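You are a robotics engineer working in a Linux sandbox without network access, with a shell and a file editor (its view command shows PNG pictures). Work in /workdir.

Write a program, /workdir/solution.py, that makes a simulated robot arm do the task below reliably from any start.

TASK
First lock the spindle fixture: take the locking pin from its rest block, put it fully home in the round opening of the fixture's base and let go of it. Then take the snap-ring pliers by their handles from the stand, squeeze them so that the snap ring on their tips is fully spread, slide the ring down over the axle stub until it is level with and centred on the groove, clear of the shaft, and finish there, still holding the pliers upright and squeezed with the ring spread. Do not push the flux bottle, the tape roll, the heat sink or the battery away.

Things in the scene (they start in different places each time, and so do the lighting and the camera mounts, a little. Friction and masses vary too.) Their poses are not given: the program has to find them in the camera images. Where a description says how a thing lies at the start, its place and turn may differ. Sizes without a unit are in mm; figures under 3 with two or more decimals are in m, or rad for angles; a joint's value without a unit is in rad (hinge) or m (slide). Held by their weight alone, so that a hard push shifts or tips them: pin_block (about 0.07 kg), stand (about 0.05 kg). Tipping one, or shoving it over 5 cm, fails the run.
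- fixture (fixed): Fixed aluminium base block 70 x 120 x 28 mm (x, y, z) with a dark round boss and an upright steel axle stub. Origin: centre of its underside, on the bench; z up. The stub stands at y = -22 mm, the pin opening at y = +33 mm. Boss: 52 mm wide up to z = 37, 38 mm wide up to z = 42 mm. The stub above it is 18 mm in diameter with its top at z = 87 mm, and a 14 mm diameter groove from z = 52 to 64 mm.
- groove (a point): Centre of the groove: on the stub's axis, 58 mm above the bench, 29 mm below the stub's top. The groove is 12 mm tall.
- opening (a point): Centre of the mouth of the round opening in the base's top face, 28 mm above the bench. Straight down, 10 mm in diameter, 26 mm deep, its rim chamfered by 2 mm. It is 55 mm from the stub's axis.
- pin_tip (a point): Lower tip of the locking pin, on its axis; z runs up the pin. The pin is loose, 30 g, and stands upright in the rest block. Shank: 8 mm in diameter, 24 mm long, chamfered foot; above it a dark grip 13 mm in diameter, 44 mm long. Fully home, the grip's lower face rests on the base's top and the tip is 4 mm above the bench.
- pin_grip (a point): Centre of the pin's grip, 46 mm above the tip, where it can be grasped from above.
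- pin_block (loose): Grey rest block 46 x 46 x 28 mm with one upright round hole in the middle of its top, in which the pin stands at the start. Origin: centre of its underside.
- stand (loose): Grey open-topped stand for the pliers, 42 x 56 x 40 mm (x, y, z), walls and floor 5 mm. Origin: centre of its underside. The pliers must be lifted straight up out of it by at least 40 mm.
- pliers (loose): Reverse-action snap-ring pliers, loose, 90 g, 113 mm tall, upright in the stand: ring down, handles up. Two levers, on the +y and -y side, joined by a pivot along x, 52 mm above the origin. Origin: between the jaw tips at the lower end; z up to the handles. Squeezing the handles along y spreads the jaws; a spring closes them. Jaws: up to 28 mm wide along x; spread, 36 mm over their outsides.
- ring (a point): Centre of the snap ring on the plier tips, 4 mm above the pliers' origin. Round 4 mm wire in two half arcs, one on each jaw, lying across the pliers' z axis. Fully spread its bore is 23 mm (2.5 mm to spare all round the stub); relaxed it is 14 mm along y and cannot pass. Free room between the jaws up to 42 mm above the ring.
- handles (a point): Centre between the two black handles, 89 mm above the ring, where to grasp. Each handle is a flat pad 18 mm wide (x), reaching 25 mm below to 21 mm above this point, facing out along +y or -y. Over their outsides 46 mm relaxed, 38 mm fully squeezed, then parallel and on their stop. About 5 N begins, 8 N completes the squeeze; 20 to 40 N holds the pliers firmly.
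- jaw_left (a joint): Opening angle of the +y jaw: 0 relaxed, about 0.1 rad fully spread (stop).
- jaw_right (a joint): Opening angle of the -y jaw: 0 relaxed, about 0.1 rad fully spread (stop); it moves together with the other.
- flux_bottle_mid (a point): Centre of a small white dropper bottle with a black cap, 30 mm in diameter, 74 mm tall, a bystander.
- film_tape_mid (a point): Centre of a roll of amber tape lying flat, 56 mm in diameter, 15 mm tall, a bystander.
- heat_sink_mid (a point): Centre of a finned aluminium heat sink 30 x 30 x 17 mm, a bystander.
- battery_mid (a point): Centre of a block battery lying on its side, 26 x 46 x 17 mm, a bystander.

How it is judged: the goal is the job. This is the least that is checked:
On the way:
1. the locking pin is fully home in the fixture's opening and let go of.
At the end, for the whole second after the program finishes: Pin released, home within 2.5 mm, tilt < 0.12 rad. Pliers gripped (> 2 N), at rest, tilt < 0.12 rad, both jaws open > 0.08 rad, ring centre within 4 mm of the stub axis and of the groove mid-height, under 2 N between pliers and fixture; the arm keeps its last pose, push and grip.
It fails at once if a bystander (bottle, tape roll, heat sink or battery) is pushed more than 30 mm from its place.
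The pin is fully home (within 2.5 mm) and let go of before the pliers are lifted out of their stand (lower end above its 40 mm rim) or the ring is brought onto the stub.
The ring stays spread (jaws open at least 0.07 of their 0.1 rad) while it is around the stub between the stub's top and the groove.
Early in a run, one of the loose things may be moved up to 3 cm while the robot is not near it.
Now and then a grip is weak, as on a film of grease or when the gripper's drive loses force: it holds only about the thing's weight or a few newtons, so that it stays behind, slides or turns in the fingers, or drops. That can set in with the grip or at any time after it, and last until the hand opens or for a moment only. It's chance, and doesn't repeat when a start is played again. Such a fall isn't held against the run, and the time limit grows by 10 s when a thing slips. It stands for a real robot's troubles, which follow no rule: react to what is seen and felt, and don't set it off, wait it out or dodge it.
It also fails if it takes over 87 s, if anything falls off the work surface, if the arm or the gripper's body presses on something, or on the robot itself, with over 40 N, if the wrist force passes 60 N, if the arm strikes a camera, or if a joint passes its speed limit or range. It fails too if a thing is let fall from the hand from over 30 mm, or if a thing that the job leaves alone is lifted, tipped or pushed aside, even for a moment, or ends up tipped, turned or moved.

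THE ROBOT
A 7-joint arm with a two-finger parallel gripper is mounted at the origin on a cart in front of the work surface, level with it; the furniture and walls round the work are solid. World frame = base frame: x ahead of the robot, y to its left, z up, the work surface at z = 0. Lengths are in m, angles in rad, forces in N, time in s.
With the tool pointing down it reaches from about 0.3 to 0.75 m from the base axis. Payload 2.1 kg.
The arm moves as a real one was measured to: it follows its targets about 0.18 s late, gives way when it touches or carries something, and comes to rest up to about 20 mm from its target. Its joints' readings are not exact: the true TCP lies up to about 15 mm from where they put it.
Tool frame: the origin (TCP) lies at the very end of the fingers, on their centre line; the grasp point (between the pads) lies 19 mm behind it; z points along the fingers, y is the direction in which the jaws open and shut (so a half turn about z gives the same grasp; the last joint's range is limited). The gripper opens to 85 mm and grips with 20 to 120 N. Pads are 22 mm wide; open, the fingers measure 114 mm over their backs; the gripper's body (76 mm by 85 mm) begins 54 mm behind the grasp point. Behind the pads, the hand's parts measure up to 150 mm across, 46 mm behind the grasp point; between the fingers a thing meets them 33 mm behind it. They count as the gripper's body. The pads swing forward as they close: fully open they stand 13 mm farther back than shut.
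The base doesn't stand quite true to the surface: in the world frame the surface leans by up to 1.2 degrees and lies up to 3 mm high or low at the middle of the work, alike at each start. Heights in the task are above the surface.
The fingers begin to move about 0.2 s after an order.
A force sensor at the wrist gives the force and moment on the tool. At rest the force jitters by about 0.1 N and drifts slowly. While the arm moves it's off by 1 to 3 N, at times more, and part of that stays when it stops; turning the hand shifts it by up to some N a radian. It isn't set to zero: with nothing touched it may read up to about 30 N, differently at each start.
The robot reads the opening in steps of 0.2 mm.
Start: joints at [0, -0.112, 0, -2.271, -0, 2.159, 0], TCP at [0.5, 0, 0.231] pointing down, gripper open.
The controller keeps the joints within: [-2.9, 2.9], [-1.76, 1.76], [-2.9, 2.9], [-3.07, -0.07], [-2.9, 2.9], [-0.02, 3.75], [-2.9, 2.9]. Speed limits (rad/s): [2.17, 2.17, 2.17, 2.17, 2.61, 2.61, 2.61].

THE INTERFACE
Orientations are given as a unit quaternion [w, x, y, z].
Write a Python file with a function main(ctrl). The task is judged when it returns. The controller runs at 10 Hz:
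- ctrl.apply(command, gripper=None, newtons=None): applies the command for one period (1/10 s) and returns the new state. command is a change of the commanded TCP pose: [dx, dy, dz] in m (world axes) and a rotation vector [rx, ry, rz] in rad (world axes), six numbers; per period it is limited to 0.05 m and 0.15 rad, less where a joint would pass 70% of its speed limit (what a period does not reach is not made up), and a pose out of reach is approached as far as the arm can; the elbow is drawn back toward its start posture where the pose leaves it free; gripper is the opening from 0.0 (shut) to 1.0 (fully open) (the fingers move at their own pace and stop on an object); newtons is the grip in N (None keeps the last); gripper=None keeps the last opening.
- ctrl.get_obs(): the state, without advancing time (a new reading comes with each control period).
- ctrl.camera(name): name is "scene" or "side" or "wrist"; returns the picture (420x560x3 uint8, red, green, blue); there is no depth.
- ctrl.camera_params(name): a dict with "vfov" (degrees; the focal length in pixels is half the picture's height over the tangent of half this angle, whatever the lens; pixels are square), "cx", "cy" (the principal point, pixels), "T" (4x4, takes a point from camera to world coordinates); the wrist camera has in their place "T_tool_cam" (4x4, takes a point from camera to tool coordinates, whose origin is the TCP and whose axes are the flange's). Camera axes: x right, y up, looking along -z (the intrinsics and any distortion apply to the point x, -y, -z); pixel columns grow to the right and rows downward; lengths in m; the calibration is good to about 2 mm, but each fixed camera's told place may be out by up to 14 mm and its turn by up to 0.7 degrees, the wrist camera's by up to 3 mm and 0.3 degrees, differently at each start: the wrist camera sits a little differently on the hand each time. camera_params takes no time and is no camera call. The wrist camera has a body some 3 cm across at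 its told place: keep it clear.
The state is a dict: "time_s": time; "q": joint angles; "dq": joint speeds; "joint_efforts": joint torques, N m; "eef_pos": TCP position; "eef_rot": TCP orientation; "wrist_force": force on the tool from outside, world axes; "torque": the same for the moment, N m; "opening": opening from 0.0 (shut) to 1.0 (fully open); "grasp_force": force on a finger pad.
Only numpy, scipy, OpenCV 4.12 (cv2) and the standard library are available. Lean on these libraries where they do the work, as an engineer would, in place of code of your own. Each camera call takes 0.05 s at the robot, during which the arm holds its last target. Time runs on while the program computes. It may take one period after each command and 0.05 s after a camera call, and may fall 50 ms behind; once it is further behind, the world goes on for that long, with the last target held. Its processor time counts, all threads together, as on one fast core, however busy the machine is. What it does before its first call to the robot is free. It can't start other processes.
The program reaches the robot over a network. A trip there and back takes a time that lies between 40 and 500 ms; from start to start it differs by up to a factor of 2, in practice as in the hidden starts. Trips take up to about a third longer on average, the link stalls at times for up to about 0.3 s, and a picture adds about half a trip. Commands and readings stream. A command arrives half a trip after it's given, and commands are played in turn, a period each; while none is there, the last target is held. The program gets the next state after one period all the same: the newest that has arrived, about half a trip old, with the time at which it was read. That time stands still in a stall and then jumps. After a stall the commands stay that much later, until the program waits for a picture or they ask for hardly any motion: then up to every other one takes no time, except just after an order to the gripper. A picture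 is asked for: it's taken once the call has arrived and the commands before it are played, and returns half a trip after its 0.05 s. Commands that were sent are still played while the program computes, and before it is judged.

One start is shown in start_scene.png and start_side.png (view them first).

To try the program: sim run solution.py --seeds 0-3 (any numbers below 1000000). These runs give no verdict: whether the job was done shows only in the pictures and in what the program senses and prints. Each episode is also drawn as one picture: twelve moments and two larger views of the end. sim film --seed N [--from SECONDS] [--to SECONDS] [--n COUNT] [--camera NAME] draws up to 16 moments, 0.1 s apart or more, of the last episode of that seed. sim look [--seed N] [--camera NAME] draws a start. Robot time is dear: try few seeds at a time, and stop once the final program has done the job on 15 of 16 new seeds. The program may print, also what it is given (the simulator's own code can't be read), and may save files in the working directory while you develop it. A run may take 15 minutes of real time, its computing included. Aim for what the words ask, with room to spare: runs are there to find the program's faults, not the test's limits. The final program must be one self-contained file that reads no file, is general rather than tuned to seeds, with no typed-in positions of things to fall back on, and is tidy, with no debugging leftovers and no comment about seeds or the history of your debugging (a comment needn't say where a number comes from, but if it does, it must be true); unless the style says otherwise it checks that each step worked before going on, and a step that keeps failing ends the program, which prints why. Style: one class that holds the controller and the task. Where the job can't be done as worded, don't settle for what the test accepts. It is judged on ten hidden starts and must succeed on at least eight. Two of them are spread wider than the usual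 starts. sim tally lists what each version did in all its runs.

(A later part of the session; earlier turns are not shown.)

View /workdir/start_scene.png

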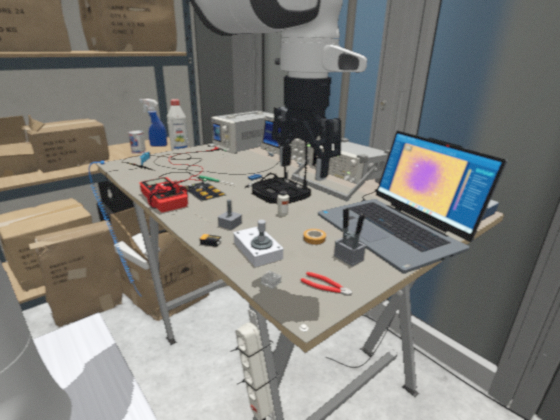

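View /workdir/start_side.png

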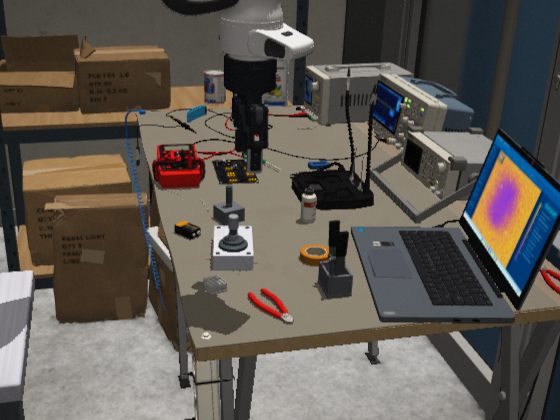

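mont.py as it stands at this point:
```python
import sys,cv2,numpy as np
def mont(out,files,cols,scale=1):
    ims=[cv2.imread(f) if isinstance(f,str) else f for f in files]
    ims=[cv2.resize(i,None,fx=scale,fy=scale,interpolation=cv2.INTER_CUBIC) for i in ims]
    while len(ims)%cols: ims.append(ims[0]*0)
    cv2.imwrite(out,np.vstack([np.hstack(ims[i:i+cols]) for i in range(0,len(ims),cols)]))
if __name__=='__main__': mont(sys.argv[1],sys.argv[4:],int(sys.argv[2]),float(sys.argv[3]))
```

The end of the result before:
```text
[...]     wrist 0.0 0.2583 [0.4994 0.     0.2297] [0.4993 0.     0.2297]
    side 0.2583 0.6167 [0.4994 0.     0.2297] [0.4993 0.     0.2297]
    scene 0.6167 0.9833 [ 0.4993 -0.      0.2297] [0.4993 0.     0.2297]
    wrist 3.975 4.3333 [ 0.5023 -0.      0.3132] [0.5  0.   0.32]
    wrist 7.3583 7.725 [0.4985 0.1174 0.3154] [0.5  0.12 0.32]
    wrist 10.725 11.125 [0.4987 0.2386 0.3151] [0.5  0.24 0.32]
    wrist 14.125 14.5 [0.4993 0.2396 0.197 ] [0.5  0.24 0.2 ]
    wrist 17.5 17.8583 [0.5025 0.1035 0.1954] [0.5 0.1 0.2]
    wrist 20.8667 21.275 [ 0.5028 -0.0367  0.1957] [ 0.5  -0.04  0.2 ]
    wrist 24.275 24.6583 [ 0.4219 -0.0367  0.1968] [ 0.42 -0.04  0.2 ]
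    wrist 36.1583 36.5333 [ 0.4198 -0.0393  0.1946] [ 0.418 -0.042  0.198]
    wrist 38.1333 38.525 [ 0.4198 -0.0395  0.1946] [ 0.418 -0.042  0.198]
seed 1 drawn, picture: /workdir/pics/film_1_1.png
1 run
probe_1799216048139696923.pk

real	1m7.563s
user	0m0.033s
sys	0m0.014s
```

```bash
cd /workdir; python3 -c "import matplotlib; print(matplotlib.__version__)"; cat > a1.py <<'E'
import pickle,glob,numpy as np
from mont import mont
np.set_printoptions(precision=2,suppress=True,linewidth=200)
from scipy.spatial.transform import Rotation as Rot
P,log,shots=pickle.load(open(glob.glob('d/probe*')[0],'rb'))
mont('m1.png',[s[1][...,::-1].copy() for s in shots[3:]],3)
R0=Rot.from_quat([1,0,0,0])
for i,(c,s) in enumerate(log):
    if i<60 or 90<=i<120 or i>205: print(i,'%.2f'%s['time_s'],c*1e3,s['eef_pos']*1e3,(Rot.from_quat(s['eef_rot'],scalar_first=True)*R0.inv()).as_rotvec()*1e3,s['wrist_force'],'%.3f %.1f'%(s['opening'],s['grasp_force']))
E
python3 a1.py
```

View /workdir/m1.png

```text
0 1.08 [499.36   0.   232.22] [499.34  -0.01 229.7 ] [-0.01  3.32 -0.01] [ 1.2  -7.28 -3.34] 0.999 0.0
1 1.18 [499.41   0.   239.09] [499.36  -0.   229.71] [0.01 3.29 0.02] [ 1.1  -7.18 -3.19] 0.999 0.0
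2 1.28 [499.49   0.   249.2 ] [499.36   0.01 229.71] [ 0.02  3.27 -0.02] [ 1.08 -7.29 -3.34] 0.999 0.0
3 1.38 [499.58   0.   261.48] [499.36  -0.02 229.71] [ 0.    3.27 -0.02] [ 1.02 -7.21 -3.3 ] 0.999 0.0
4 1.48 [499.67   0.   274.85] [499.38   0.01 229.73] [ 0.01  3.23 -0.  ] [ 1.24 -7.18 -3.35] 0.999 0.0
5 1.58 [499.77   0.   288.21] [500.4    0.   231.68] [ 0.02  1.23 -0.01] [ 0.98 -6.96 -4.49] 0.999 0.0
6 1.68 [499.86   0.   300.49] [501.16  -0.01 237.56] [-0.03  1.61  0.01] [ 0.44 -6.93 -4.33] 0.999 0.0
7 1.78 [499.93   0.   310.61] [501.8    0.01 249.77] [-0.01  2.12  0.04] [ 0.66 -6.89 -3.54] 0.999 0.0
8 1.88 [499.98   0.   317.47] [502.14  -0.01 264.15] [ 0.    0.93 -0.02] [ 0.75 -6.61 -2.43] 0.999 0.0
9 1.98 [500.   0. 320.] [502.13  -0.   278.97] [-0.01 -0.96 -0.  ] [ 0.88 -7.25 -2.91] 0.999 0.0
10 2.08 [500.   0. 320.] [502.    -0.01 291.38] [-0.02 -2.83 -0.02] [ 1.73 -7.13 -3.14] 0.999 0.0
11 2.18 [500.   0. 320.] [501.94   0.01 303.08] [ 0.02 -4.61 -0.03] [ 1.6  -6.66 -3.24] 0.999 0.0
12 2.27 [500.   0. 320.] [502.11   0.01 309.62] [ 0.01 -5.84 -0.03] [ 1.78 -7.04 -2.33] 0.999 0.0
13 2.38 [500.   0. 320.] [502.5   -0.   312.97] [-0.   -6.54 -0.  ] [ 1.64 -7.11 -3.04] 0.999 0.0
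14 2.48 [500.   0. 320.] [502.5    0.   313.26] [ 0.02 -6.41 -0.01] [ 1.48 -7.32 -3.58] 0.999 0.0
15 2.58 [500.   0. 320.] [502.36  -0.01 313.19] [ 0.   -5.87 -0.01] [ 1.18 -7.04 -3.42] 0.999 0.0
16 2.67 [500.   0. 320.] [502.34   0.01 313.2 ] [-0.01 -5.8   0.03] [ 1.37 -7.11 -3.61] 0.999 0.0
17 2.78 [500.   0. 320.] [502.32   0.01 313.19] [ 0.   -5.75 -0.  ] [ 1.26 -6.93 -3.34] 0.999 0.0
18 2.88 [500.   0. 320.] [502.34   0.01 313.21] [ 0.03 -5.81 -0.  ] [ 0.93 -6.97 -3.41] 0.999 0.0
19 2.98 [500.   0. 320.] [502.33  -0.   313.2 ] [-0.   -5.76 -0.04] [ 0.94 -7.05 -3.68] 0.999 0.0
20 3.08 [500.   0. 320.] [502.3   -0.01 313.18] [ 0.01 -5.69 -0.02] [ 1.38 -7.21 -3.5 ] 0.999 0.0
21 3.17 [500.   0. 320.] [502.32   0.02 313.2 ] [ 0.   -5.77  0.03] [ 1.17 -7.   -3.49] 0.999 0.0
22 3.28 [500.   0. 320.] [502.32  -0.01 313.19] [ 0.01 -5.74 -0.  ] [ 1.18 -6.96 -3.5 ] 0.999 0.0
23 3.38 [500.   0. 320.] [502.32  -0.   313.18] [ 0.02 -5.73 -0.04] [ 1.24 -7.08 -3.66] 0.999 0.0
24 3.48 [500.   0. 320.] [502.32  -0.   313.19] [ 0.   -5.74  0.01] [ 1.25 -6.9  -3.48] 0.999 0.0
25 3.57 [500.   0. 320.] [502.32  -0.01 313.19] [-0.   -5.76  0.  ] [ 1.11 -7.09 -3.71] 0.999 0.0
26 3.67 [500.   0. 320.] [502.32   0.   313.2 ] [-0.02 -5.75 -0.  ] [ 1.09 -6.9  -3.54] 0.999 0.0
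27 3.78 [500.   0. 320.] [502.34   0.   313.2 ] [ 0.01 -5.78 -0.02] [ 1.04 -7.11 -3.49] 0.999 0.0
28 3.88 [500.   0. 320.] [502.31   0.01 313.19] [ 0.01 -5.73  0.02] [ 1.47 -7.04 -3.49] 0.999 0.0
29 3.98 [500.   0. 320.] [502.31  -0.01 313.19] [-0.01 -5.7  -0.01] [ 1.11 -6.99 -3.43] 0.999 0.0
30 4.46 [500.     3.36 320.  ] [502.33   0.   313.2 ] [ 0.01 -5.78 -0.  ] [ 1.02 -7.17 -3.32] 0.999 0.0
31 4.56 [500.    12.48 320.  ] [502.32  -0.01 313.2 ] [ 0.02 -5.77 -0.03] [ 1.07 -6.87 -3.57] 0.999 0.0
32 4.64 [500.    25.92 320.  ] [502.32   0.01 313.2 ] [ 0.   -5.76  0.  ] [ 1.08 -7.02 -3.45] 0.999 0.0
33 4.76 [500.    42.24 320.  ] [502.31   0.15 313.18] [-0.02 -5.7   0.29] [ 1.4  -7.57 -3.47] 0.999 0.0
34 4.86 [500.  60. 320.] [502.3    2.58 313.18] [-0.34 -5.69  5.15] [ 1.43 -7.82 -3.2 ] 0.999 0.0
35 4.96 [500.    77.76 320.  ] [502.21   9.89 313.18] [-1.69 -5.71 12.79] [ 0.47 -8.98 -3.4 ] 0.999 0.0
36 5.06 [500.    94.08 320.  ] [501.8   22.83 313.17] [-3.96 -5.85 16.45] [ 0.37 -7.83 -3.22] 0.999 0.0
37 5.16 [500.   107.52 320.  ] [500.87  39.9  313.33] [-6.12 -6.45 18.7 ] [ 1.16 -8.51 -3.23] 0.999 0.0
38 5.26 [500.   116.64 320.  ] [499.59  58.68 314.02] [-7.46 -8.32 20.42] [ 1.18 -6.22 -4.86] 0.999 0.0
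39 5.35 [500. 120. 320.] [498.33  75.36 314.97] [ -8.33 -10.77  21.56] [ 0.91 -7.96 -3.24] 0.999 0.0
40 5.44 [500. 120. 320.] [497.46  90.28 315.73] [ -8.95 -12.96  22.37] [ 1.51 -6.73 -3.33] 0.999 0.0
41 5.56 [500. 120. 320.] [497.06 105.24 316.05] [ -9.47 -14.45  23.12] [ 2.25 -6.57 -2.78] 0.999 0.0
42 5.63 [500. 120. 320.] [497.14 111.54 315.86] [ -9.61 -14.52  23.61] [ 1.57 -5.89 -3.15] 0.999 0.0
43 5.76 [500. 120. 320.] [497.81 116.04 315.36] [ -9.23 -13.9   23.46] [ 1.07 -6.62 -3.39] 0.999 0.0
44 5.86 [500. 120. 320.] [498.38 116.37 315.08] [ -9.04 -13.39  23.11] [ 1.39 -7.46 -3.43] 0.999 0.0
45 5.96 [500. 120. 320.] [498.64 116.43 314.98] [ -8.99 -13.23  23.03] [ 1.16 -7.17 -3.32] 0.999 0.0
46 6.06 [500. 120. 320.] [498.73 116.4  315.05] [ -8.91 -13.34  22.78] [ 1.12 -7.41 -3.36] 0.999 0.0
47 6.13 [500. 120. 320.] [498.77 116.29 315.11] [ -8.78 -13.36  22.6 ] [ 1.31 -7.09 -3.22] 0.999 0.0
48 6.25 [500. 120. 320.] [498.82 116.23 315.2 ] [ -8.27 -13.43  22.38] [ 1.02 -7.09 -3.18] 0.999 0.0
49 6.35 [500. 120. 320.] [498.79 116.28 315.22] [ -7.81 -13.32  22.27] [ 0.95 -7.42 -3.51] 0.999 0.0
50 6.46 [500. 120. 320.] [498.75 116.43 315.23] [ -7.27 -13.21  22.21] [ 0.68 -7.16 -3.28] 0.999 0.0
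51 6.55 [500. 120. 320.] [498.72 116.55 315.25] [ -6.84 -13.12  22.14] [ 1.18 -7.1  -3.28] 0.999 0.0
52 6.66 [500. 120. 320.] [498.67 116.66 315.26] [ -6.34 -13.02  22.09] [ 1.03 -7.24 -3.4 ] 0.999 0.0
53 6.76 [500. 120. 320.] [498.66 116.73 315.29] [ -5.9  -12.98  21.99] [ 1.13 -7.08 -3.11] 0.999 0.0
54 6.85 [500. 120. 320.] [498.64 116.84 315.32] [ -5.47 -12.94  22.01] [ 1.21 -7.1  -3.24] 0.999 0.0
55 6.96 [500. 120. 320.] [498.62 116.88 315.32] [ -5.08 -12.82  21.9 ] [ 1.11 -6.93 -3.24] 0.999 0.0
56 7.05 [500. 120. 320.] [498.59 116.95 315.34] [ -4.72 -12.72  21.83] [ 1.42 -7.36 -3.51] 0.999 0.0
57 7.16 [500. 120. 320.] [498.58 117.03 315.35] [ -4.25 -12.69  21.73] [ 1.27 -7.18 -3.59] 0.999 0.0
58 7.25 [500. 120. 320.] [498.55 117.12 315.36] [ -3.95 -12.62  21.76] [ 1.06 -7.27 -3.22] 0.999 0.0
59 7.36 [500. 120. 320.] [498.52 117.18 315.37] [ -3.56 -12.52  21.69] [ 1.02 -7.41 -3.09] 0.999 0.0
90 11.22 [500.   240.   316.64] [498.71 238.58 315.1 ] [ 6.86 -8.09 20.4 ] [ 1.23 -7.39 -3.3 ] 0.999 0.0
91 11.31 [500.   240.   307.52] [498.72 238.57 315.08] [ 6.86 -8.06 20.39] [ 1.27 -7.22 -3.3 ] 0.999 0.0
92 11.42 [500.   240.   294.08] [498.74 238.53 315.09] [ 6.87 -8.07 20.3 ] [ 1.19 -7.28 -3.25] 0.999 0.0
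93 11.53 [500.   240.   277.76] [498.72 238.52 314.66] [ 6.6  -7.32 20.33] [ 1.24 -7.45 -3.16] 0.999 0.0
94 11.61 [500. 240. 260.] [498.65 238.55 312.92] [ 5.54 -4.37 20.36] [ 0.7  -7.26 -2.92] 0.999 0.0
95 11.72 [500.   240.   242.24] [498.38 238.54 306.38] [ 2.3   4.4  20.23] [ 1.   -7.93 -2.3 ] 0.999 0.0
96 11.82 [500.   240.   225.92] [499.22 238.99 295.4 ] [ 1.59  7.72 20.  ] [ 1.7  -6.81 -2.23] 0.999 0.0
97 11.93 [500.   240.   212.48] [500.17 239.54 279.51] [ 1.93  9.05 19.77] [ 1.78 -7.23 -2.03] 0.999 0.0
98 12.03 [500.   240.   203.36] [500.57 239.92 260.83] [ 2.22 10.79 19.56] [ 2.55 -7.7  -3.16] 0.999 0.0
99 12.12 [500. 240. 200.] [500.51 240.11 241.79] [ 2.32 12.86 19.32] [ 2.19 -7.07 -4.3 ] 0.999 0.0
100 12.22 [500. 240. 200.] [500.17 240.12 224.53] [ 2.39 14.83 19.06] [ 1.04 -6.56 -2.65] 0.999 0.0
101 12.32 [500. 240. 200.] [499.71 240.05 210.62] [ 2.31 16.58 18.92] [ 2.03 -7.67 -4.35] 0.999 0.0
102 12.42 [500. 240. 200.] [499.27 239.92 201.87] [ 1.98 18.21 18.79] [ 1.03 -7.66 -3.28] 0.999 0.0
103 12.53 [500. 240. 200.] [498.96 239.79 197.27] [ 1.55 19.44 18.71] [ 1.18 -7.23 -3.55] 0.999 0.0
104 12.62 [500. 240. 200.] [499.01 239.82 196.94] [ 1.57 19.11 18.74] [ 1.5  -6.98 -3.08] 0.999 0.0
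105 12.72 [500. 240. 200.] [499.13 239.88 196.97] [ 1.64 18.58 18.81] [ 1.22 -7.13 -3.16] 0.999 0.0
106 12.82 [500. 240. 200.] [499.17 239.91 196.98] [ 1.57 18.39 18.86] [ 1.14 -6.85 -2.94] 0.999 0.0
107 12.92 [500. 240. 200.] [499.2  239.91 197.01] [ 1.49 18.23 18.85] [ 1.11 -7.07 -2.85] 0.999 0.0
108 13.02 [500. 240. 200.] [499.21 239.88 196.99] [ 1.37 18.2  18.82] [ 1.32 -7.3  -3.16] 0.999 0.0
109 13.12 [500. 240. 200.] [499.22 239.87 197.01] [ 1.24 18.1  18.84] [ 1.47 -6.94 -2.89] 0.999 0.0
110 13.22 [500. 240. 200.] [499.24 239.82 196.99] [ 1.12 18.08 18.77] [ 1.23 -7.18 -3.21] 0.999 0.0
111 13.32 [500. 240. 200.] [499.24 239.82 196.98] [ 1.01 18.03 18.79] [ 1.44 -7.08 -3.21] 0.999 0.0
112 13.43 [500. 240. 200.] [499.25 239.78 196.98] [ 0.89 18.   18.77] [ 1.44 -7.12 -3.29] 0.999 0.0
113 13.53 [500. 240. 200.] [499.26 239.77 196.97] [ 0.78 17.95 18.79] [ 1.37 -7.06 -3.24] 0.999 0.0
114 13.62 [500. 240. 200.] [499.26 239.75 196.97] [ 0.68 17.92 18.76] [ 1.63 -7.04 -2.97] 0.999 0.0
115 13.71 [500. 240. 200.] [499.28 239.76 196.98] [ 0.63 17.85 18.77] [ 1.28 -7.2  -3.12] 0.999 0.0
116 13.82 [500. 240. 200.] [499.27 239.71 196.94] [ 0.48 17.89 18.74] [ 1.27 -7.   -3.33] 0.999 0.0
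117 13.93 [500. 240. 200.] [499.29 239.71 196.97] [ 0.42 17.78 18.77] [ 1.29 -6.92 -3.28] 0.999 0.0
118 14.02 [500. 240. 200.] [499.29 239.7  196.97] [ 0.34 17.75 18.77] [ 1.32 -7.15 -3.34] 0.999 0.0
119 14.12 [500. 240. 200.] [499.3  239.67 196.95] [ 0.22 17.74 18.73] [ 1.52 -6.93 -3.14] 0.999 0.0
206 23.98 [420. -40. 200.] [421.98 -36.22 196.81] [ 11.21  21.37 -18.48] [ 1.59 -7.33 -3.33] 0.999 0.0
207 24.07 [420. -40. 200.] [421.98 -36.29 196.82] [ 10.85  21.38 -18.31] [ 1.27 -7.23 -3.33] 0.999 0.0
208 24.18 [420. -40. 200.] [421.94 -36.37 196.81] [ 10.54  21.48 -18.2 ] [ 1.43 -7.31 -2.91] 0.999 0.0
209 24.27 [420. -40. 200.] [421.96 -36.43 196.83] [ 10.23  21.42 -18.09] [ 1.37 -7.29 -2.99] 0.999 0.0
210 24.73 [421. -39. 201.] [421.93 -36.65 196.82] [  9.13  21.51 -17.65] [ 1.59 -7.05 -3.35] 0.999 0.0
211 24.84 [421. -39. 201.] [421.93 -36.66 196.84] [  9.05  21.47 -17.62] [ 1.3  -7.27 -3.01] 0.999 0.0
212 24.95 [421. -39. 201.] [421.93 -36.67 196.84] [  9.06  21.51 -17.66] [ 1.33 -7.21 -3.28] 0.999 0.0
213 25.06 [421. -39. 201.] [421.95 -36.45 196.85] [  8.89  21.48 -17.12] [ 1.26 -7.13 -3.52] 0.999 0.0
214 25.16 [421. -39. 201.] [421.99 -36.04 196.84] [  8.51  21.53 -16.01] [ 1.56 -7.17 -3.28] 0.999 0.0
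215 25.25 [421. -39. 201.] [422.01 -35.82 196.85] [  8.23  21.53 -15.45] [ 1.53 -7.13 -3.12] 0.999 0.0
216 25.36 [421. -39. 201.] [422.01 -35.79 196.86] [  7.96  21.55 -15.29] [ 1.38 -7.06 -3.31] 0.999 0.0
217 25.46 [421. -39. 201.] [422.   -35.9  196.86] [  7.73  21.54 -15.43] [ 1.3  -7.32 -3.23] 0.999 0.0
218 25.56 [421. -39. 201.] [421.99 -35.98 196.86] [  7.56  21.56 -15.58] [ 1.46 -7.27 -3.31] 0.999 0.0
219 25.66 [421. -39. 201.] [421.98 -36.04 196.85] [  7.35  21.59 -15.69] [ 1.28 -7.26 -3.19] 0.999 0.0
220 25.76 [421. -39. 201.] [421.98 -36.08 196.86] [  7.16  21.59 -15.68] [ 1.38 -7.35 -3.08] 0.999 0.0
221 25.86 [422. -38. 202.] [422.   -36.11 196.87] [  6.95  21.57 -15.69] [ 1.37 -7.14 -3.4 ] 0.999 0.0
222 25.95 [422. -38. 202.] [421.99 -36.12 196.88] [  6.78  21.58 -15.66] [ 1.52 -6.96 -2.94] 0.999 0.0
223 26.06 [422. -38. 202.] [421.99 -36.16 196.88] [  6.64  21.56 -15.76] [ 1.83 -7.27 -3.35] 0.999 0.0
224 26.16 [422. -38. 202.] [422.   -36.02 196.87] [  6.38  21.6  -15.34] [ 1.45 -7.46 -3.4 ] 0.999 0.0
225 26.25 [422. -38. 202.] [422.04 -35.63 196.88] [  6.04  21.6  -14.3 ] [ 1.66 -7.23 -3.54] 0.999 0.0
226 26.34 [422. -38. 202.] [422.06 -35.34 196.88] [  5.78  21.61 -13.51] [ 1.62 -7.02 -3.2 ] 0.999 0.0
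227 26.46 [422. -38. 202.] [422.08 -35.28 196.89] [  5.59  21.61 -13.31] [ 1.54 -7.41 -3.26] 0.999 0.0
228 26.56 [422. -38. 202.] [422.07 -35.36 196.9 ] [  5.49  21.6  -13.45] [ 1.31 -7.41 -3.59] 0.999 0.0
229 26.66 [422. -38. 202.] [422.05 -35.44 196.89] [  5.39  21.65 -13.65] [ 1.62 -7.44 -3.37] 0.999 0.0
230 26.75 [422. -38. 202.] [422.07 -35.47 196.9 ] [  5.27  21.63 -13.7 ] [ 1.34 -7.4  -3.42] 0.999 0.0
231 26.86 [422. -38. 202.] [422.05 -35.48 196.89] [  5.14  21.64 -13.69] [ 1.6  -7.24 -3.33] 0.999 0.0
232 26.96 [423. -37. 203.] [422.04 -35.5  196.88] [  5.03  21.71 -13.66] [ 1.42 -7.41 -3.36] 0.999 0.0
233 27.06 [423. -37. 203.] [422.05 -35.53 196.89] [  4.93  21.67 -13.72] [ 1.46 -7.12 -3.29] 0.999 0.0
234 27.16 [423. -37. 203.] [422.05 -35.53 196.9 ] [  4.84  21.66 -13.7 ] [ 1.59 -7.25 -3.55] 0.999 0.0
235 27.25 [423. -37. 203.] [422.07 -35.41 196.9 ] [  4.67  21.65 -13.34] [ 1.29 -7.39 -3.18] 0.999 0.0
236 27.35 [423. -37. 203.] [422.12 -35.01 196.92] [  4.37  21.6  -12.33] [ 1.27 -7.42 -2.97] 0.999 0.0
237 27.44 [423. -37. 203.] [422.15 -34.75 196.92] [  4.16  21.61 -11.63] [ 1.22 -7.01 -3.28] 0.999 0.0
238 27.54 [423. -37. 203.] [422.15 -34.65 196.91] [  4.08  21.63 -11.38] [ 1.61 -7.22 -3.4 ] 0.999 0.0
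239 27.66 [423. -37. 203.] [422.16 -34.69 196.92] [  3.98  21.62 -11.39] [ 1.1  -7.55 -3.58] 0.999 0.0
240 27.76 [423. -37. 203.] [422.16 -34.73 196.92] [  3.96  21.59 -11.55] [ 1.16 -7.52 -3.34] 0.999 0.0
241 27.85 [423. -37. 203.] [422.13 -34.78 196.9 ] [  3.91  21.68 -11.62] [ 1.15 -7.1  -3.35] 0.999 0.0
242 27.96 [423. -37. 203.] [422.15 -34.78 196.92] [  3.84  21.62 -11.6 ] [ 1.33 -7.2  -3.13] 0.999 0.0
243 28.06 [424. -36. 204.] [422.15 -34.8  196.92] [  3.78  21.63 -11.63] [ 1.44 -7.16 -3.33] 0.999 0.0
244 28.15 [424. -36. 204.] [422.14 -34.81 196.92] [  3.72  21.65 -11.62] [ 1.55 -7.08 -3.26] 0.999 0.0
245 28.25 [424. -36. 204.] [422.13 -34.81 196.91] [  3.65  21.66 -11.61] [ 1.14 -7.42 -3.42] 0.999 0.0
246 28.35 [424. -36. 204.] [422.16 -34.67 196.95] [  3.52  21.6  -11.25] [ 1.52 -7.41 -3.41] 0.999 0.0
247 28.46 [424. -36. 204.] [422.25 -34.27 197.1 ] [  3.19  21.24 -10.2 ] [ 1.39 -7.5  -3.43] 0.999 0.0
248 28.56 [424. -36. 204.] [422.32 -34.04 197.23] [ 2.99 20.94 -9.59] [ 1.41 -7.58 -3.39] 0.999 0.0
249 28.65 [424. -36. 204.] [422.33 -33.98 197.28] [ 2.96 20.84 -9.43] [ 1.05 -7.52 -3.31] 0.999 0.0
250 28.75 [424. -36. 204.] [422.34 -33.98 197.3 ] [ 2.96 20.78 -9.45] [ 1.5  -7.49 -3.31] 0.999 0.0
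251 28.86 [424. -36. 204.] [422.33 -33.99 197.31] [ 2.94 20.78 -9.46] [ 1.34 -7.48 -3.27] 0.999 0.0
252 28.95 [424. -36. 204.] [422.34 -34.   197.3 ] [ 2.93 20.78 -9.43] [ 1.36 -7.33 -3.33] 0.999 0.0
253 29.06 [424. -36. 204.] [422.33 -34.   197.3 ] [ 2.92 20.8  -9.5 ] [ 1.24 -7.4  -3.55] 0.999 0.0
254 29.16 [425. -35. 205.] [422.33 -34.01 197.3 ] [ 2.91 20.8  -9.47] [ 1.46 -7.29 -3.49] 0.999 0.0
255 29.26 [425. -35. 205.] [422.33 -34.   197.3 ] [ 2.89 20.8  -9.47] [ 1.27 -7.6  -3.38] 0.999 0.0
256 29.36 [425. -35. 205.] [422.32 -34.02 197.29] [ 2.9  20.84 -9.55] [ 1.39 -7.6  -3.57] 0.999 0.0
257 29.45 [425. -35. 205.] [422.35 -33.92 197.33] [ 2.75 20.72 -9.19] [ 1.42 -7.43 -3.42] 0.999 0.0
258 29.56 [425. -35. 205.] [422.43 -33.53 197.48] [ 2.46 20.39 -8.23] [ 1.84 -7.21 -3.23] 0.999 0.0
259 29.65 [425. -35. 205.] [422.49 -33.33 197.62] [ 2.25 20.09 -7.67] [ 1.31 -7.33 -3.37] 0.999 0.0
260 29.76 [425. -35. 205.] [422.52 -33.25 197.7 ] [ 2.18 19.92 -7.44] [ 1.34 -7.49 -3.48] 0.999 0.0
261 29.86 [425. -35. 205.] [422.51 -33.25 197.71] [ 2.2  19.91 -7.47] [ 1.46 -7.35 -3.12] 0.999 0.0
262 29.95 [425. -35. 205.] [422.52 -33.26 197.72] [ 2.17 19.87 -7.46] [ 1.55 -7.28 -3.48] 0.999 0.0
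263 30.06 [425. -35. 205.] [422.52 -33.25 197.71] [ 2.21 19.9  -7.49] [ 1.46 -7.43 -3.25] 0.999 0.0
264 30.16 [425. -35. 205.] [422.51 -33.26 197.7 ] [ 2.19 19.92 -7.48] [ 1.3  -7.4  -3.44] 0.999 0.0
265 30.25 [427. -33. 207.] [422.52 -33.24 197.72] [ 2.17 19.89 -7.44] [ 1.25 -7.37 -3.2 ] 0.999 0.0
266 30.35 [427. -33. 207.] [422.52 -33.25 197.71] [ 2.17 19.9  -7.46] [ 1.42 -7.47 -3.2 ] 0.999 0.0
267 30.44 [427. -33. 207.] [422.53 -33.23 197.72] [ 2.2  19.86 -7.46] [ 1.44 -7.43 -3.19] 0.999 0.0
268 30.55 [427. -33. 207.] [422.65 -33.08 197.84] [ 2.02 19.61 -7.  ] [ 1.21 -7.47 -3.4 ] 0.999 0.0
269 30.66 [427. -33. 207.] [423.52 -32.4  198.6 ] [ 1.33 17.9  -5.08] [ 1.32 -7.3  -3.27] 0.999 0.0
270 30.76 [427. -33. 207.] [424.1  -32.03 199.12] [ 0.94 16.72 -4.01] [ 1.29 -7.27 -3.41] 0.999 0.0
271 30.86 [427. -33. 207.] [424.3  -31.95 199.3 ] [ 0.86 16.3  -3.79] [ 1.49 -7.24 -3.14] 0.999 0.0
272 30.96 [427. -33. 207.] [424.28 -31.94 199.29] [ 0.82 16.34 -3.75] [ 1.49 -7.29 -3.26] 0.999 0.0
273 31.05 [427. -33. 207.] [424.29 -31.95 199.29] [ 0.84 16.31 -3.81] [ 1.23 -7.23 -3.48] 0.999 0.0
274 31.16 [427. -33. 207.] [424.3  -31.96 199.3 ] [ 0.83 16.31 -3.8 ] [ 1.45 -7.37 -3.49] 0.999 0.0
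275 31.26 [427. -33. 207.] [424.3  -31.96 199.3 ] [ 0.81 16.3  -3.77] [ 1.28 -7.32 -3.16] 0.999 0.0
276 31.36 [424. -36. 204.] [424.3  -31.95 199.3 ] [ 0.82 16.31 -3.79] [ 1.34 -7.41 -3.17] 0.999 0.0
277 31.45 [424. -36. 204.] [424.29 -31.94 199.29] [ 0.83 16.33 -3.75] [ 1.15 -7.38 -3.2 ] 0.999 0.0
278 31.56 [424. -36. 204.] [424.3  -31.95 199.29] [ 0.83 16.31 -3.77] [ 1.55 -7.33 -3.04] 0.999 0.0
279 31.65 [424. -36. 204.] [424.27 -32.11 199.29] [ 0.83 16.34 -4.18] [ 1.2 -7.  -3.1] 0.999 0.0
280 31.76 [424. -36. 204.] [424.21 -32.99 199.29] [ 0.84 16.35 -6.2 ] [ 1.43 -7.19 -3.18] 0.999 0.0
281 31.85 [424. -36. 204.] [424.16 -33.6  199.29] [ 0.85 16.3  -7.66] [ 1.   -7.18 -3.11] 0.999 0.0
282 31.94 [424. -36. 204.] [424.13 -33.8  199.28] [ 0.86 16.36 -8.13] [ 1.13 -7.31 -3.38] 0.999 0.0
283 32.03 [424. -36. 204.] [424.14 -33.82 199.29] [ 0.86 16.34 -8.17] [ 1.02 -7.21 -3.26] 0.999 0.0
284 32.16 [424. -36. 204.] [424.15 -33.8  199.29] [ 0.86 16.34 -8.13] [ 0.96 -7.4  -3.34] 0.999 0.0
285 32.25 [424. -36. 204.] [424.16 -33.8  199.31] [ 0.85 16.26 -8.13] [ 0.99 -7.2  -3.23] 0.999 0.0
286 32.34 [424. -36. 204.] [424.15 -33.81 199.29] [ 0.86 16.32 -8.15] [ 1.26 -7.09 -3.37] 0.999 0.0
287 32.45 [421. -39. 201.] [424.15 -33.8  199.3 ] [ 0.84 16.31 -8.14] [ 1.09 -7.23 -3.46] 0.999 0.0
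288 32.56 [421. -39. 201.] [424.15 -33.81 199.3 ] [ 0.85 16.31 -8.15] [ 1.16 -7.23 -3.39] 0.999 0.0
289 32.66 [421. -39. 201.] [424.16 -33.81 199.29] [ 0.85 16.29 -8.16] [ 1.15 -7.34 -2.99] 0.999 0.0
290 32.75 [421. -39. 201.] [424.09 -34.13 199.26] [ 0.86 16.39 -8.91] [ 0.89 -7.29 -2.87] 0.999 0.0
291 32.86 [421. -39. 201.] [423.51 -35.28 198.8 ] [  0.99  17.44 -11.74] [ 1.09 -7.54 -2.82] 0.999 0.0
292 32.96 [421. -39. 201.] [423.   -36.01 198.38] [  1.05  18.41 -13.53] [ 1.12 -7.3  -3.21] 0.999 0.0
293 33.05 [421. -39. 201.] [422.85 -36.2  198.26] [  1.09  18.69 -14.  ] [ 1.26 -7.51 -2.9 ] 0.999 0.0
294 33.15 [421. -39. 201.] [422.82 -36.19 198.24] [  1.08  18.75 -13.98] [ 1.18 -7.43 -2.93] 0.999 0.0
295 33.24 [421. -39. 201.] [422.84 -36.2  198.25] [  1.08  18.7  -13.99] [ 0.96 -7.47 -3.06] 0.999 0.0
296 33.35 [421. -39. 201.] [422.84 -36.21 198.25] [  1.08  18.7  -14.04] [ 1.07 -7.36 -3.26] 0.999 0.0
297 33.46 [421. -39. 201.] [422.84 -36.21 198.26] [  1.09  18.71 -14.03] [ 1.07 -7.46 -3.18] 0.999 0.0
298 33.56 [418. -42. 198.] [422.84 -36.22 198.26] [  1.1   18.68 -14.08] [ 1.02 -7.25 -3.13] 0.999 0.0
299 33.66 [418. -42. 198.] [422.83 -36.22 198.25] [  1.08  18.73 -14.04] [ 1.21 -7.3  -3.14] 0.999 0.0
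300 33.76 [418. -42. 198.] [422.82 -36.19 198.25] [  1.1   18.75 -14.01] [ 1.07 -7.31 -3.27] 0.999 0.0
301 33.85 [418. -42. 198.] [422.36 -36.52 197.79] [  1.16  19.56 -14.13] [ 1.8  -7.13 -2.88] 0.999 0.0
302 33.96 [418. -42. 198.] [421.   -37.81 196.09] [  1.36  21.13 -14.34] [ 1.34 -7.76 -3.42] 0.999 0.0
303 34.06 [418. -42. 198.] [420.07 -38.69 194.94] [  1.5   22.14 -14.73] [ 1.35 -7.49 -3.16] 0.999 0.0
304 34.15 [418. -42. 198.] [419.77 -38.91 194.57] [  1.55  22.49 -14.81] [ 1.31 -7.33 -3.42] 0.999 0.0
305 34.25 [418. -42. 198.] [419.76 -38.92 194.55] [  1.55  22.45 -14.84] [ 1.26 -7.33 -3.14] 0.999 0.0
306 34.35 [418. -42. 198.] [419.79 -38.92 194.57] [  1.54  22.36 -14.83] [ 1.61 -7.59 -3.22] 0.999 0.0
307 34.46 [418. -42. 198.] [419.79 -38.92 194.56] [  1.54  22.37 -14.82] [ 1.27 -7.46 -3.04] 0.999 0.0
308 34.56 [418. -42. 198.] [419.8  -38.93 194.57] [  1.56  22.32 -14.82] [ 1.26 -7.54 -3.04] 0.999 0.0
309 34.66 [418. -42. 198.] [419.8  -38.92 194.57] [  1.53  22.3  -14.75] [ 1.62 -7.43 -2.98] 0.999 0.0
310 34.76 [418. -42. 198.] [419.8  -38.92 194.57] [  1.54  22.35 -14.74] [ 1.26 -7.52 -3.07] 0.999 0.0
311 34.85 [418. -42. 198.] [419.81 -38.92 194.57] [  1.55  22.31 -14.71] [ 1.34 -7.36 -3.08] 0.999 0.0
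312 34.96 [418. -42. 198.] [419.79 -38.92 194.55] [  1.56  22.36 -14.7 ] [ 1.33 -7.54 -3.02] 0.999 0.0
313 35.05 [418. -42. 198.] [419.82 -38.94 194.57] [  1.51  22.26 -14.66] [ 1.11 -7.45 -3.23] 0.908 0.0
314 35.13 [418. -42. 198.] [419.82 -38.95 194.58] [  1.54  22.24 -14.69] [ 1.19 -7.34 -3.23] 0.776 0.0
315 35.26 [418. -42. 198.] [419.81 -38.98 194.55] [  1.54  22.28 -14.66] [ 1.22 -7.3  -3.19] 0.559 0.0
316 35.35 [418. -42. 198.] [419.81 -39.02 194.57] [  1.55  22.23 -14.71] [ 1.45 -7.35 -3.2 ] 0.393 0.0
317 35.44 [418. -42. 198.] [419.81 -39.06 194.58] [  1.57  22.23 -14.7 ] [ 1.42 -7.45 -2.95] 0.220 0.0
318 35.55 [418. -42. 198.] [419.8  -39.07 194.57] [  1.56  22.26 -14.69] [ 1.04 -7.43 -3.08] 0.026 0.0
319 35.65 [418. -42. 198.] [419.8  -39.12 194.57] [  1.55  22.26 -14.71] [ 1.03 -7.53 -3.21] 0.000 0.0
320 35.75 [418. -42. 198.] [419.79 -39.14 194.56] [  1.55  22.3  -14.73] [ 1.17 -7.29 -2.97] 0.000 0.0
321 35.86 [418. -42. 198.] [419.81 -39.16 194.57] [  1.55  22.23 -14.73] [ 1.05 -7.44 -2.96] 0.000 0.0
322 35.95 [418. -42. 198.] [419.8  -39.18 194.59] [  1.55  22.22 -14.69] [ 1.05 -7.43 -3.03] 0.000 0.0
323 36.06 [418. -42. 198.] [419.79 -39.19 194.56] [  1.57  22.27 -14.67] [ 1.27 -7.23 -3.02] 0.000 0.0
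324 36.16 [418. -42. 198.] [419.79 -39.23 194.57] [  1.55  22.26 -14.7 ] [ 1.26 -7.16 -3.02] 0.000 0.0
325 36.64 [418. -42. 198.] [419.79 -39.31 194.58] [  1.57  22.25 -14.75] [ 1.32 -7.4  -3.17] 0.000 0.0
326 36.74 [418. -42. 198.] [419.79 -39.31 194.57] [  1.55  22.24 -14.73] [ 1.24 -7.47 -3.03] 0.000 0.0
327 36.84 [418. -42. 198.] [419.79 -39.3  194.57] [  1.54  22.23 -14.68] [ 1.13 -7.25 -2.94] 0.000 0.0
328 36.94 [418. -42. 198.] [419.79 -39.31 194.58] [  1.54  22.21 -14.74] [ 0.91 -7.18 -2.9 ] 0.000 0.0
329 37.03 [418. -42. 198.] [419.79 -39.32 194.58] [  1.55  22.24 -14.74] [ 1.35 -7.42 -3.01] 0.127 0.0
330 37.12 [418. -42. 198.] [419.78 -39.33 194.56] [  1.56  22.27 -14.72] [ 0.99 -7.31 -2.99] 0.287 0.0
331 37.23 [418. -42. 198.] [419.78 -39.36 194.56] [  1.54  22.26 -14.7 ] [ 0.96 -7.18 -2.76] 0.448 0.0
332 37.33 [418. -42. 198.] [419.79 -39.37 194.57] [  1.56  22.24 -14.72] [ 1.21 -7.29 -3.12] 0.450 0.0
333 37.43 [418. -42. 198.] [419.8  -39.39 194.59] [  1.56  22.17 -14.75] [ 0.98 -7.35 -2.97] 0.450 0.0
334 37.54 [418. -42. 198.] [419.79 -39.41 194.58] [  1.56  22.2  -14.76] [ 1.17 -7.37 -3.17] 0.450 0.0
335 37.63 [418. -42. 198.] [419.78 -39.41 194.57] [  1.59  22.22 -14.76] [ 1.26 -7.37 -3.  ] 0.450 0.0
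336 37.74 [418. -42. 198.] [419.78 -39.43 194.58] [  1.56  22.23 -14.74] [ 1.24 -7.51 -3.02] 0.450 0.0
337 37.83 [418. -42. 198.] [419.78 -39.44 194.58] [  1.57  22.22 -14.74] [ 1.19 -7.46 -2.92] 0.450 0.0
338 37.94 [418. -42. 198.] [419.77 -39.46 194.57] [  1.56  22.24 -14.75] [ 1.21 -7.31 -3.03] 0.450 0.0
339 38.04 [418. -42. 198.] [419.79 -39.48 194.59] [  1.56  22.19 -14.76] [ 0.95 -7.39 -2.99] 0.450 0.0
340 38.13 [418. -42. 198.] [419.78 -39.48 194.57] [  1.57  22.23 -14.77] [ 1.39 -7.29 -3.29] 0.450 0.0
Traceback (most recent call last):
  File "<string>", line 1, in <module>
    import matplotlib; print(matplotlib.__version__)
    ^^^^^^^^^^^^^^^^^
ModuleNotFoundError: No module named 'matplotlib'
```

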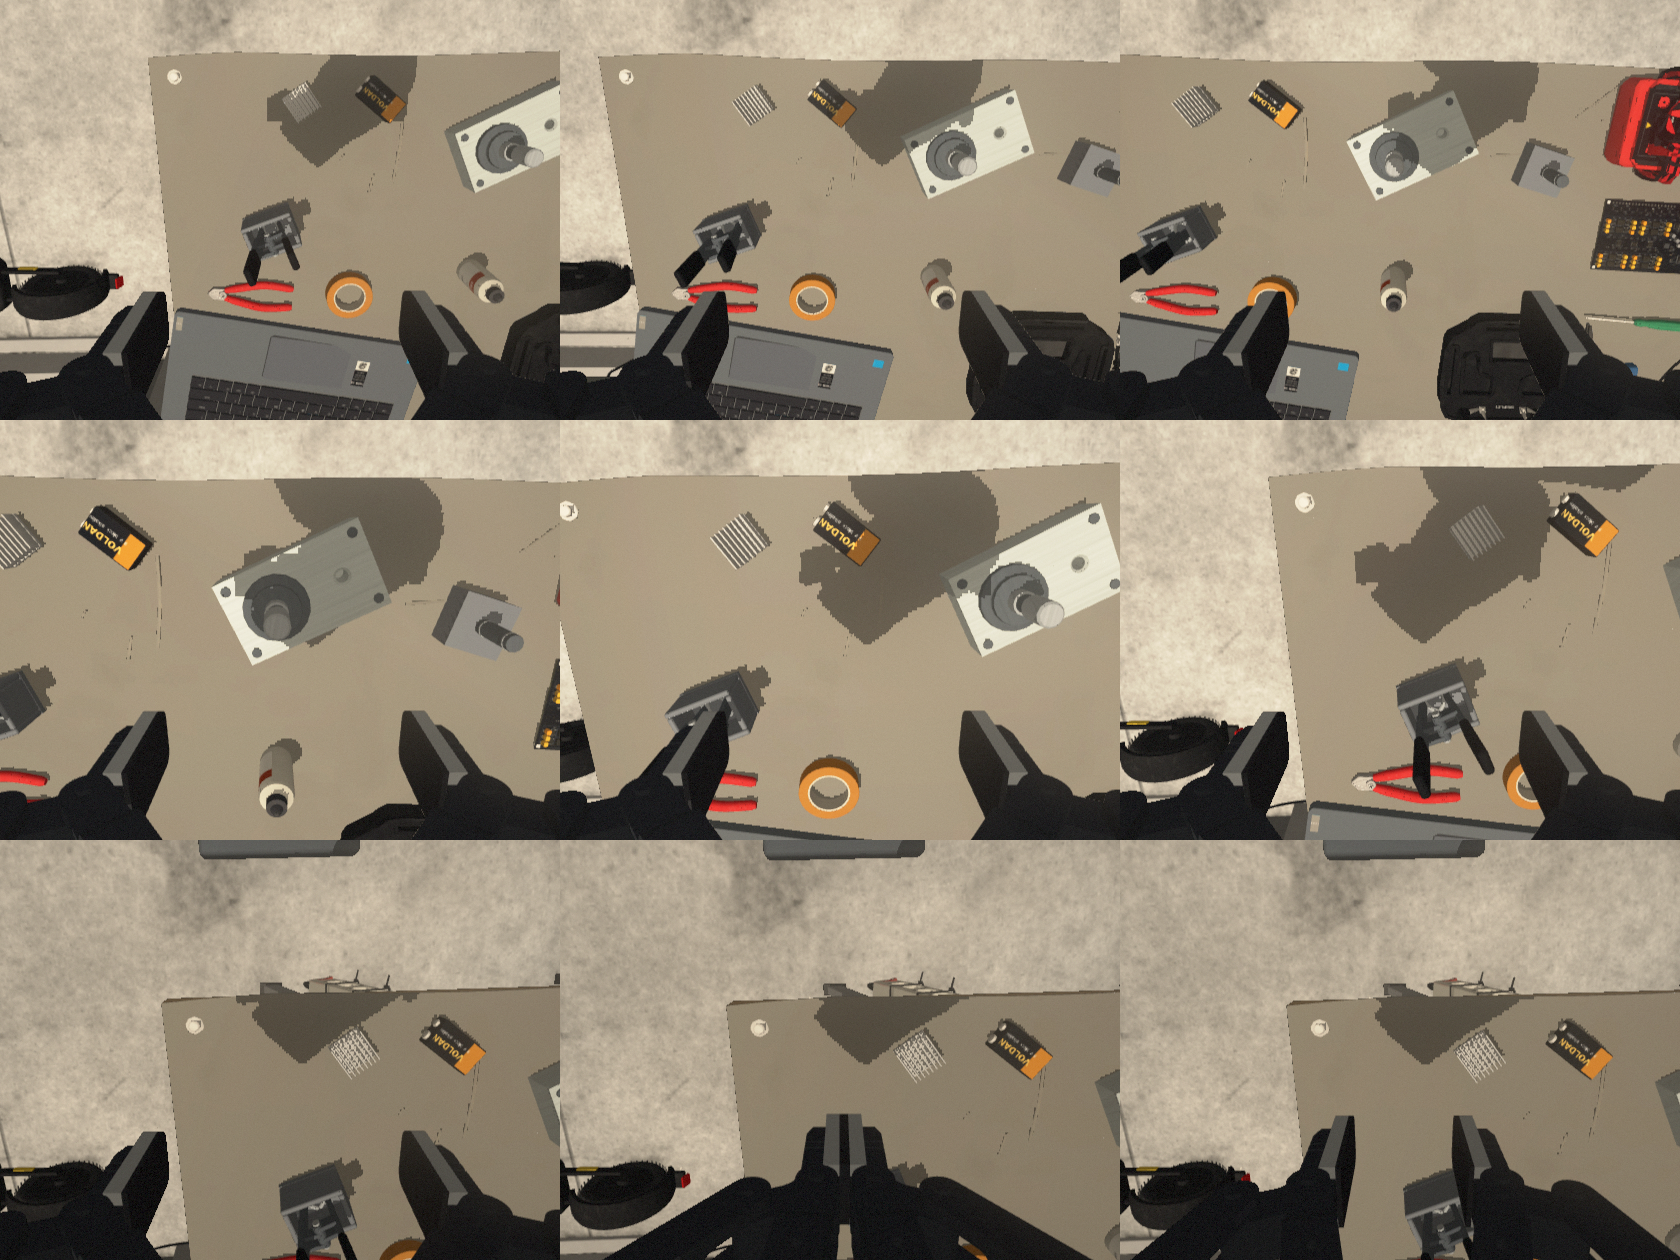

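```bash
cd /workdir; cat > kin.py <<'E'
import numpy as np
from scipy.spatial.transform import Rotation as Rot
DH=[(0,.333,0),(0,0,-np.pi/2),(0,.316,np.pi/2),(.0825,0,np.pi/2),(-.0825,.384,-np.pi/2),(0,0,np.pi/2),(.088,0,np.pi/2)]
def frames(q):
    T=np.eye(4);out=[]
    for (a,d,al),t in zip(DH,q):
        ca,sa,c,s=np.cos(al),np.sin(al),np.cos(t),np.sin(t)
        T=T@np.array([[c,-s,0,a],[s*ca,c*ca,-sa,-sa*d],[s*sa,c*sa,ca,ca*d],[0,0,0,1]]);out.append(T)
    return out
def jac(q,p):
    return np.array([np.r_[np.cross(T[:3,2],p-T[:3,3]),T[:3,2]] for T in frames(q)]).T
def pose(s):
    T=np.eye(4);T[:3,:3]=Rot.from_quat(s['eef_rot'],scalar_first=True).as_matrix();T[:3,3]=s['eef_pos'];return T
E
cat > a2.py <<'E'
import pickle,glob
from kin import *
np.set_printoptions(precision=2,suppress=True,linewidth=200)
P,log,shots=pickle.load(open(glob.glob('d/probe*')[0],'rb'))
for i in (0,100,200): print((np.linalg.inv(frames(log[i][1]['q'])[-1])@pose(log[i][1]))*1000)
for i,(c,s) in enumerate(log):
    if i%5==4 and i<315: print(i,s['q']*1e3,s['joint_efforts'])
E
python3 a2.py; python3 -c "import scipy;print(scipy.__version__)"
```

```text
[[1000.     0.    -0.     0. ]
 [  -0.  1000.    -0.    -0. ]
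 [   0.     0.  1000.   280.4]
 [   0.     0.     0.  1000. ]]
[[1000.     0.    -0.    -0. ]
 [  -0.  1000.    -0.    -0. ]
 [   0.     0.  1000.   280.4]
 [   0.     0.     0.  1000. ]]
[[1000.     0.     0.     0. ]
 [  -0.  1000.    -0.    -0. ]
 [  -0.     0.  1000.   280.4]
 [   0.     0.     0.  1000. ]]
4 [   -0.01  -109.28     0.02 -2271.74     0.02  2159.23    -0.  ] [  0.22 -28.82   0.19  25.01   0.63   2.27  -0.04]
9 [    0.02  -152.11    -0.02 -2188.2     -0.01  2037.05     0.  ] [  0.28 -27.49   0.15  25.18   0.64   1.92  -0.05]
14 [   -0.01  -177.39     0.01 -2127.38     0.02  1956.4     -0.  ] [  0.25 -26.43   0.1   25.35   0.67   1.92  -0.07]
19 [   -0.01  -177.36     0.   -2127.37    -0.    1955.77     0.03] [  0.3  -26.42   0.1   25.33   0.69   1.95  -0.03]
24 [    0.03  -177.36    -0.04 -2127.38    -0.01  1955.76    -0.02] [  0.24 -26.44   0.11  25.34   0.69   1.94  -0.04]
29 [   -0.03  -177.36     0.01 -2127.38    -0.01  1955.73    -0.  ] [  0.25 -26.41   0.09  25.35   0.67   1.96  -0.05]
34 [    3.12  -177.35     2.06 -2127.39     0.01  1955.73    -0.01] [  2.16 -26.38   2.33  25.4    1.12   1.96   0.46]
39 [   73.79  -176.72    76.19 -2122.43     3.93  1955.73   125.83] [  0.27 -24.54  -0.07  25.68   1.39   2.02   0.49]
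44 [  120.48  -154.86   108.38 -2098.57     5.38  1955.74   202.57] [  0.29 -25.7   -0.91  25.75   1.31   1.99   0.51]
49 [  127.36  -153.81   101.03 -2097.25     5.36  1955.53   203.04] [  0.66 -25.64  -1.07  25.65   1.2    1.97   0.49]
54 [  143.3   -153.81    85.93 -2097.24     5.41  1955.44   204.28] [  0.6  -25.66  -0.99  25.65   1.09   1.95   0.54]
59 [  156.69  -153.8     73.03 -2097.27     5.38  1955.32   205.25] [  0.64 -25.66  -0.94  25.66   1.01   1.97   0.52]
64 [  172.86  -151.78    64.23 -2095.11     5.38  1955.32   214.09] [  1.74 -25.55   0.8   25.82   1.14   1.97   0.55]
69 [  260.12   -92.64   109.36 -2029.04     5.37  1951.11   346.85] [  0.4  -27.6    0.33  25.73   0.92   1.96   0.49]
74 [  313.08   -30.04   131.89 -1959.01     5.38  1939.64   421.75] [  0.21 -30.13  -0.52  25.71   0.66   1.96   0.49]
79 [  324.09   -28.96   119.51 -1956.16     5.38  1937.53   421.76] [  0.56 -30.01  -0.63  25.7    0.59   1.97   0.5 ]
84 [  342.32   -28.98   101.57 -1956.12     5.37  1937.47   421.73] [  0.56 -30.08  -0.62  25.71   0.64   1.96   0.48]
89 [  357.7    -28.95    86.25 -1956.11     5.37  1937.44   421.74] [  0.55 -30.1   -0.6   25.74   0.61   1.96   0.52]
94 [  371.11   -25.05    72.95 -1956.13     5.37  1937.44   421.78] [  0.54 -28.92  -0.61  23.4    0.57   2.6    0.51]
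99 [  382.27    45.41    62.69 -2052.49     5.38  2087.12   422.91] [  0.54 -32.22  -0.34  23.24   0.29   3.01   0.52]
104 [  391.74    95.06    53.51 -2109.86     5.41  2188.12   423.14] [  0.55 -33.99  -0.21  22.82   0.25   2.99   0.5 ]
109 [  399.06    95.01    46.27 -2109.86     5.37  2188.88   423.16] [  0.58 -34.01  -0.26  22.86   0.27   3.03   0.49]
114 [  405.09    95.04    40.13 -2109.88     5.36  2188.88   423.16] [  0.52 -34.06  -0.28  22.84   0.31   3.04   0.47]
119 [  410.11    95.05    35.05 -2109.89     5.35  2188.89   423.17] [  0.56 -34.1   -0.29  22.83   0.34   3.04   0.49]
124 [  413.54    95.03    24.55 -2110.53     5.37  2188.87   423.16] [ -1.46 -35.06  -1.53  21.88   0.16   2.99  -0.1 ]
129 [  347.98    33.33   -56.6  -2194.92     5.4   2205.68   306.04] [ -0.52 -32.94  -0.12  22.04   0.02   3.01  -0.5 ]
134 [  291.62   -14.16   -93.02 -2250.64     5.36  2216.04   216.13] [ -0.14 -31.08   0.77  22.1   -0.06   3.04  -0.51]
139 [  291.19   -14.3    -90.3  -2251.69     5.38  2217.03   216.13] [ -0.98 -31.15   0.87  22.02  -0.02   3.02  -0.48]
144 [  279.77   -14.28   -78.8  -2251.69     5.35  2217.02   216.11] [ -0.89 -31.17   0.96  22.03  -0.02   3.02  -0.47]
149 [  269.61   -14.28   -68.57 -2251.72     5.38  2216.99   216.1 ] [ -0.89 -31.17   0.91  22.02   0.01   3.08  -0.5 ]
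154 [  253.14   -15.23   -61.47 -2253.77     5.37  2217.62   205.8 ] [ -2.19 -31.43  -1.2   21.93  -0.11   3.02  -0.54]
159 [  146.84   -37.63  -123.4  -2279.89     4.4   2221.17    40.88] [ -0.49 -30.22   0.02  21.94  -0.39   3.04  -0.5 ]
164 [   79.77   -40.04  -157.58 -2281.9      3.65  2221.79   -57.55] [ -0.3  -29.95   1.19  22.04  -0.33   3.02  -0.47]
169 [   66.8    -40.05  -141.74 -2281.88     3.6   2221.78   -57.54] [ -0.8  -30.02   1.12  22.03  -0.21   3.02  -0.52]
174 [   46.14   -40.05  -121.27 -2281.91     3.63  2221.81   -57.54] [ -0.77 -30.04   1.1   22.03  -0.19   3.03  -0.49]
179 [   28.89   -40.07  -104.12 -2281.9      3.61  2221.81   -57.54] [ -0.79 -30.07   1.09  22.04  -0.12   3.04  -0.52]
184 [   13.47   -43.56   -89.05 -2287.81     3.62  2222.33   -57.9 ] [ -0.87 -30.82   1.    21.53  -0.16   2.96  -0.51]
189 [   -4.99  -169.15   -79.48 -2428.46    -1.09  2230.36   -61.21] [ -0.73 -25.55   1.22  21.93  -0.4    3.01  -0.53]
194 [  -20.38  -276.8    -69.46 -2535.07    -5.43  2235.85   -63.22] [ -0.78 -21.45   1.21  21.96  -0.32   3.05  -0.5 ]
199 [  -29.42  -277.44   -60.29 -2536.82    -5.42  2237.47   -64.42] [ -0.77 -21.58   1.16  21.86  -0.17   3.02  -0.52]
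204 [  -36.87  -277.45   -52.96 -2536.8     -5.42  2237.5    -65.51] [ -0.81 -21.57   1.12  21.81  -0.04   3.02  -0.52]
209 [  -43.21  -277.45   -46.67 -2536.82    -5.43  2237.48   -66.47] [ -0.79 -21.59   1.06  21.8    0.07   3.04  -0.5 ]
214 [  -47.75  -277.43   -40.42 -2536.85    -5.44  2237.49   -67.08] [ -0.84 -21.7    0.97  22.19   0.19   3.01  -0.46]
219 [  -51.46  -277.44   -36.18 -2536.87    -5.44  2237.49   -67.05] [ -0.79 -21.72   0.99  22.22   0.26   3.01  -0.5 ]
224 [  -54.52  -277.45   -32.62 -2536.86    -5.42  2237.51   -67.05] [ -0.69 -21.8    1.06  22.57   0.37   3.02  -0.41]
229 [  -56.25  -277.46   -29.08 -2536.87    -5.42  2237.5    -67.08] [ -0.78 -21.82   0.95  22.58   0.4    3.02  -0.43]
234 [  -58.23  -277.46   -27.06 -2536.86    -5.41  2237.52   -67.07] [ -0.74 -21.8    0.97  22.63   0.44   3.02  -0.43]
239 [  -58.77  -277.45   -24.13 -2536.84    -5.46  2237.6    -67.09] [ -0.77 -21.91   0.9   22.94   0.52   3.04  -0.38]
244 [  -59.95  -277.46   -23.11 -2536.84    -5.44  2237.57   -67.08] [ -0.79 -21.93   0.9   22.96   0.5    3.01  -0.4 ]
249 [  -60.22  -278.28   -20.54 -2536.83    -5.42  2237.59   -67.09] [ -0.82 -21.88   0.85  23.27   0.59   2.98  -0.36]
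254 [  -60.43  -278.34   -20.38 -2536.86    -5.42  2237.6    -67.11] [ -0.79 -21.92   0.88  23.28   0.6    3.    -0.37]
259 [  -60.66  -279.08   -18.24 -2536.84    -5.44  2237.6    -67.07] [ -0.76 -21.85   0.8   23.57   0.65   3.    -0.3 ]
264 [  -60.66  -279.3    -18.05 -2536.87    -5.43  2237.58   -67.08] [ -0.78 -21.88   0.85  23.56   0.65   2.95  -0.32]
269 [  -60.63  -279.36   -15.56 -2534.85    -5.44  2237.58   -67.06] [ -0.65 -21.8    0.74  23.78   0.74   2.84  -0.19]
274 [  -60.67  -279.35   -14.18 -2533.23    -5.42  2237.56   -67.07] [ -0.64 -21.78   0.78  23.85   0.73   2.88  -0.2 ]
279 [  -61.06  -279.35   -14.15 -2533.27    -5.42  2237.57   -67.07] [ -1.07 -21.5    0.1   22.69   0.56   2.85  -0.29]
284 [  -65.05  -279.33   -14.14 -2533.25    -5.42  2237.58   -67.09] [ -0.75 -21.48   0.36  22.69   0.6    2.84  -0.35]
289 [  -65.05  -279.34   -14.16 -2533.25    -5.43  2237.62   -67.07] [ -0.82 -21.46   0.33  22.62   0.58   2.87  -0.36]
294 [  -70.92  -279.35   -14.12 -2535.69    -5.43  2237.59   -67.08] [ -0.76 -21.31   0.21  21.87   0.49   2.93  -0.47]
299 [  -70.94  -279.36   -14.16 -2535.68    -5.44  2237.58   -67.07] [ -0.8  -21.31   0.25  21.88   0.54   2.92  -0.48]
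304 [  -78.    -279.33   -14.15 -2545.31    -5.43  2243.46   -73.31] [ -0.72 -21.56   0.06  21.91   0.43   3.02  -0.51]
309 [  -77.98  -279.36   -14.16 -2545.38    -5.45  2243.69   -73.36] [ -0.75 -21.51   0.12  21.83   0.48   3.02  -0.5 ]
314 [  -78.07  -279.36   -14.16 -2545.37    -5.43  2243.75   -73.52] [ -0.81 -21.49   0.17  21.87   0.49   3.02  -0.52]
1.16.1
```

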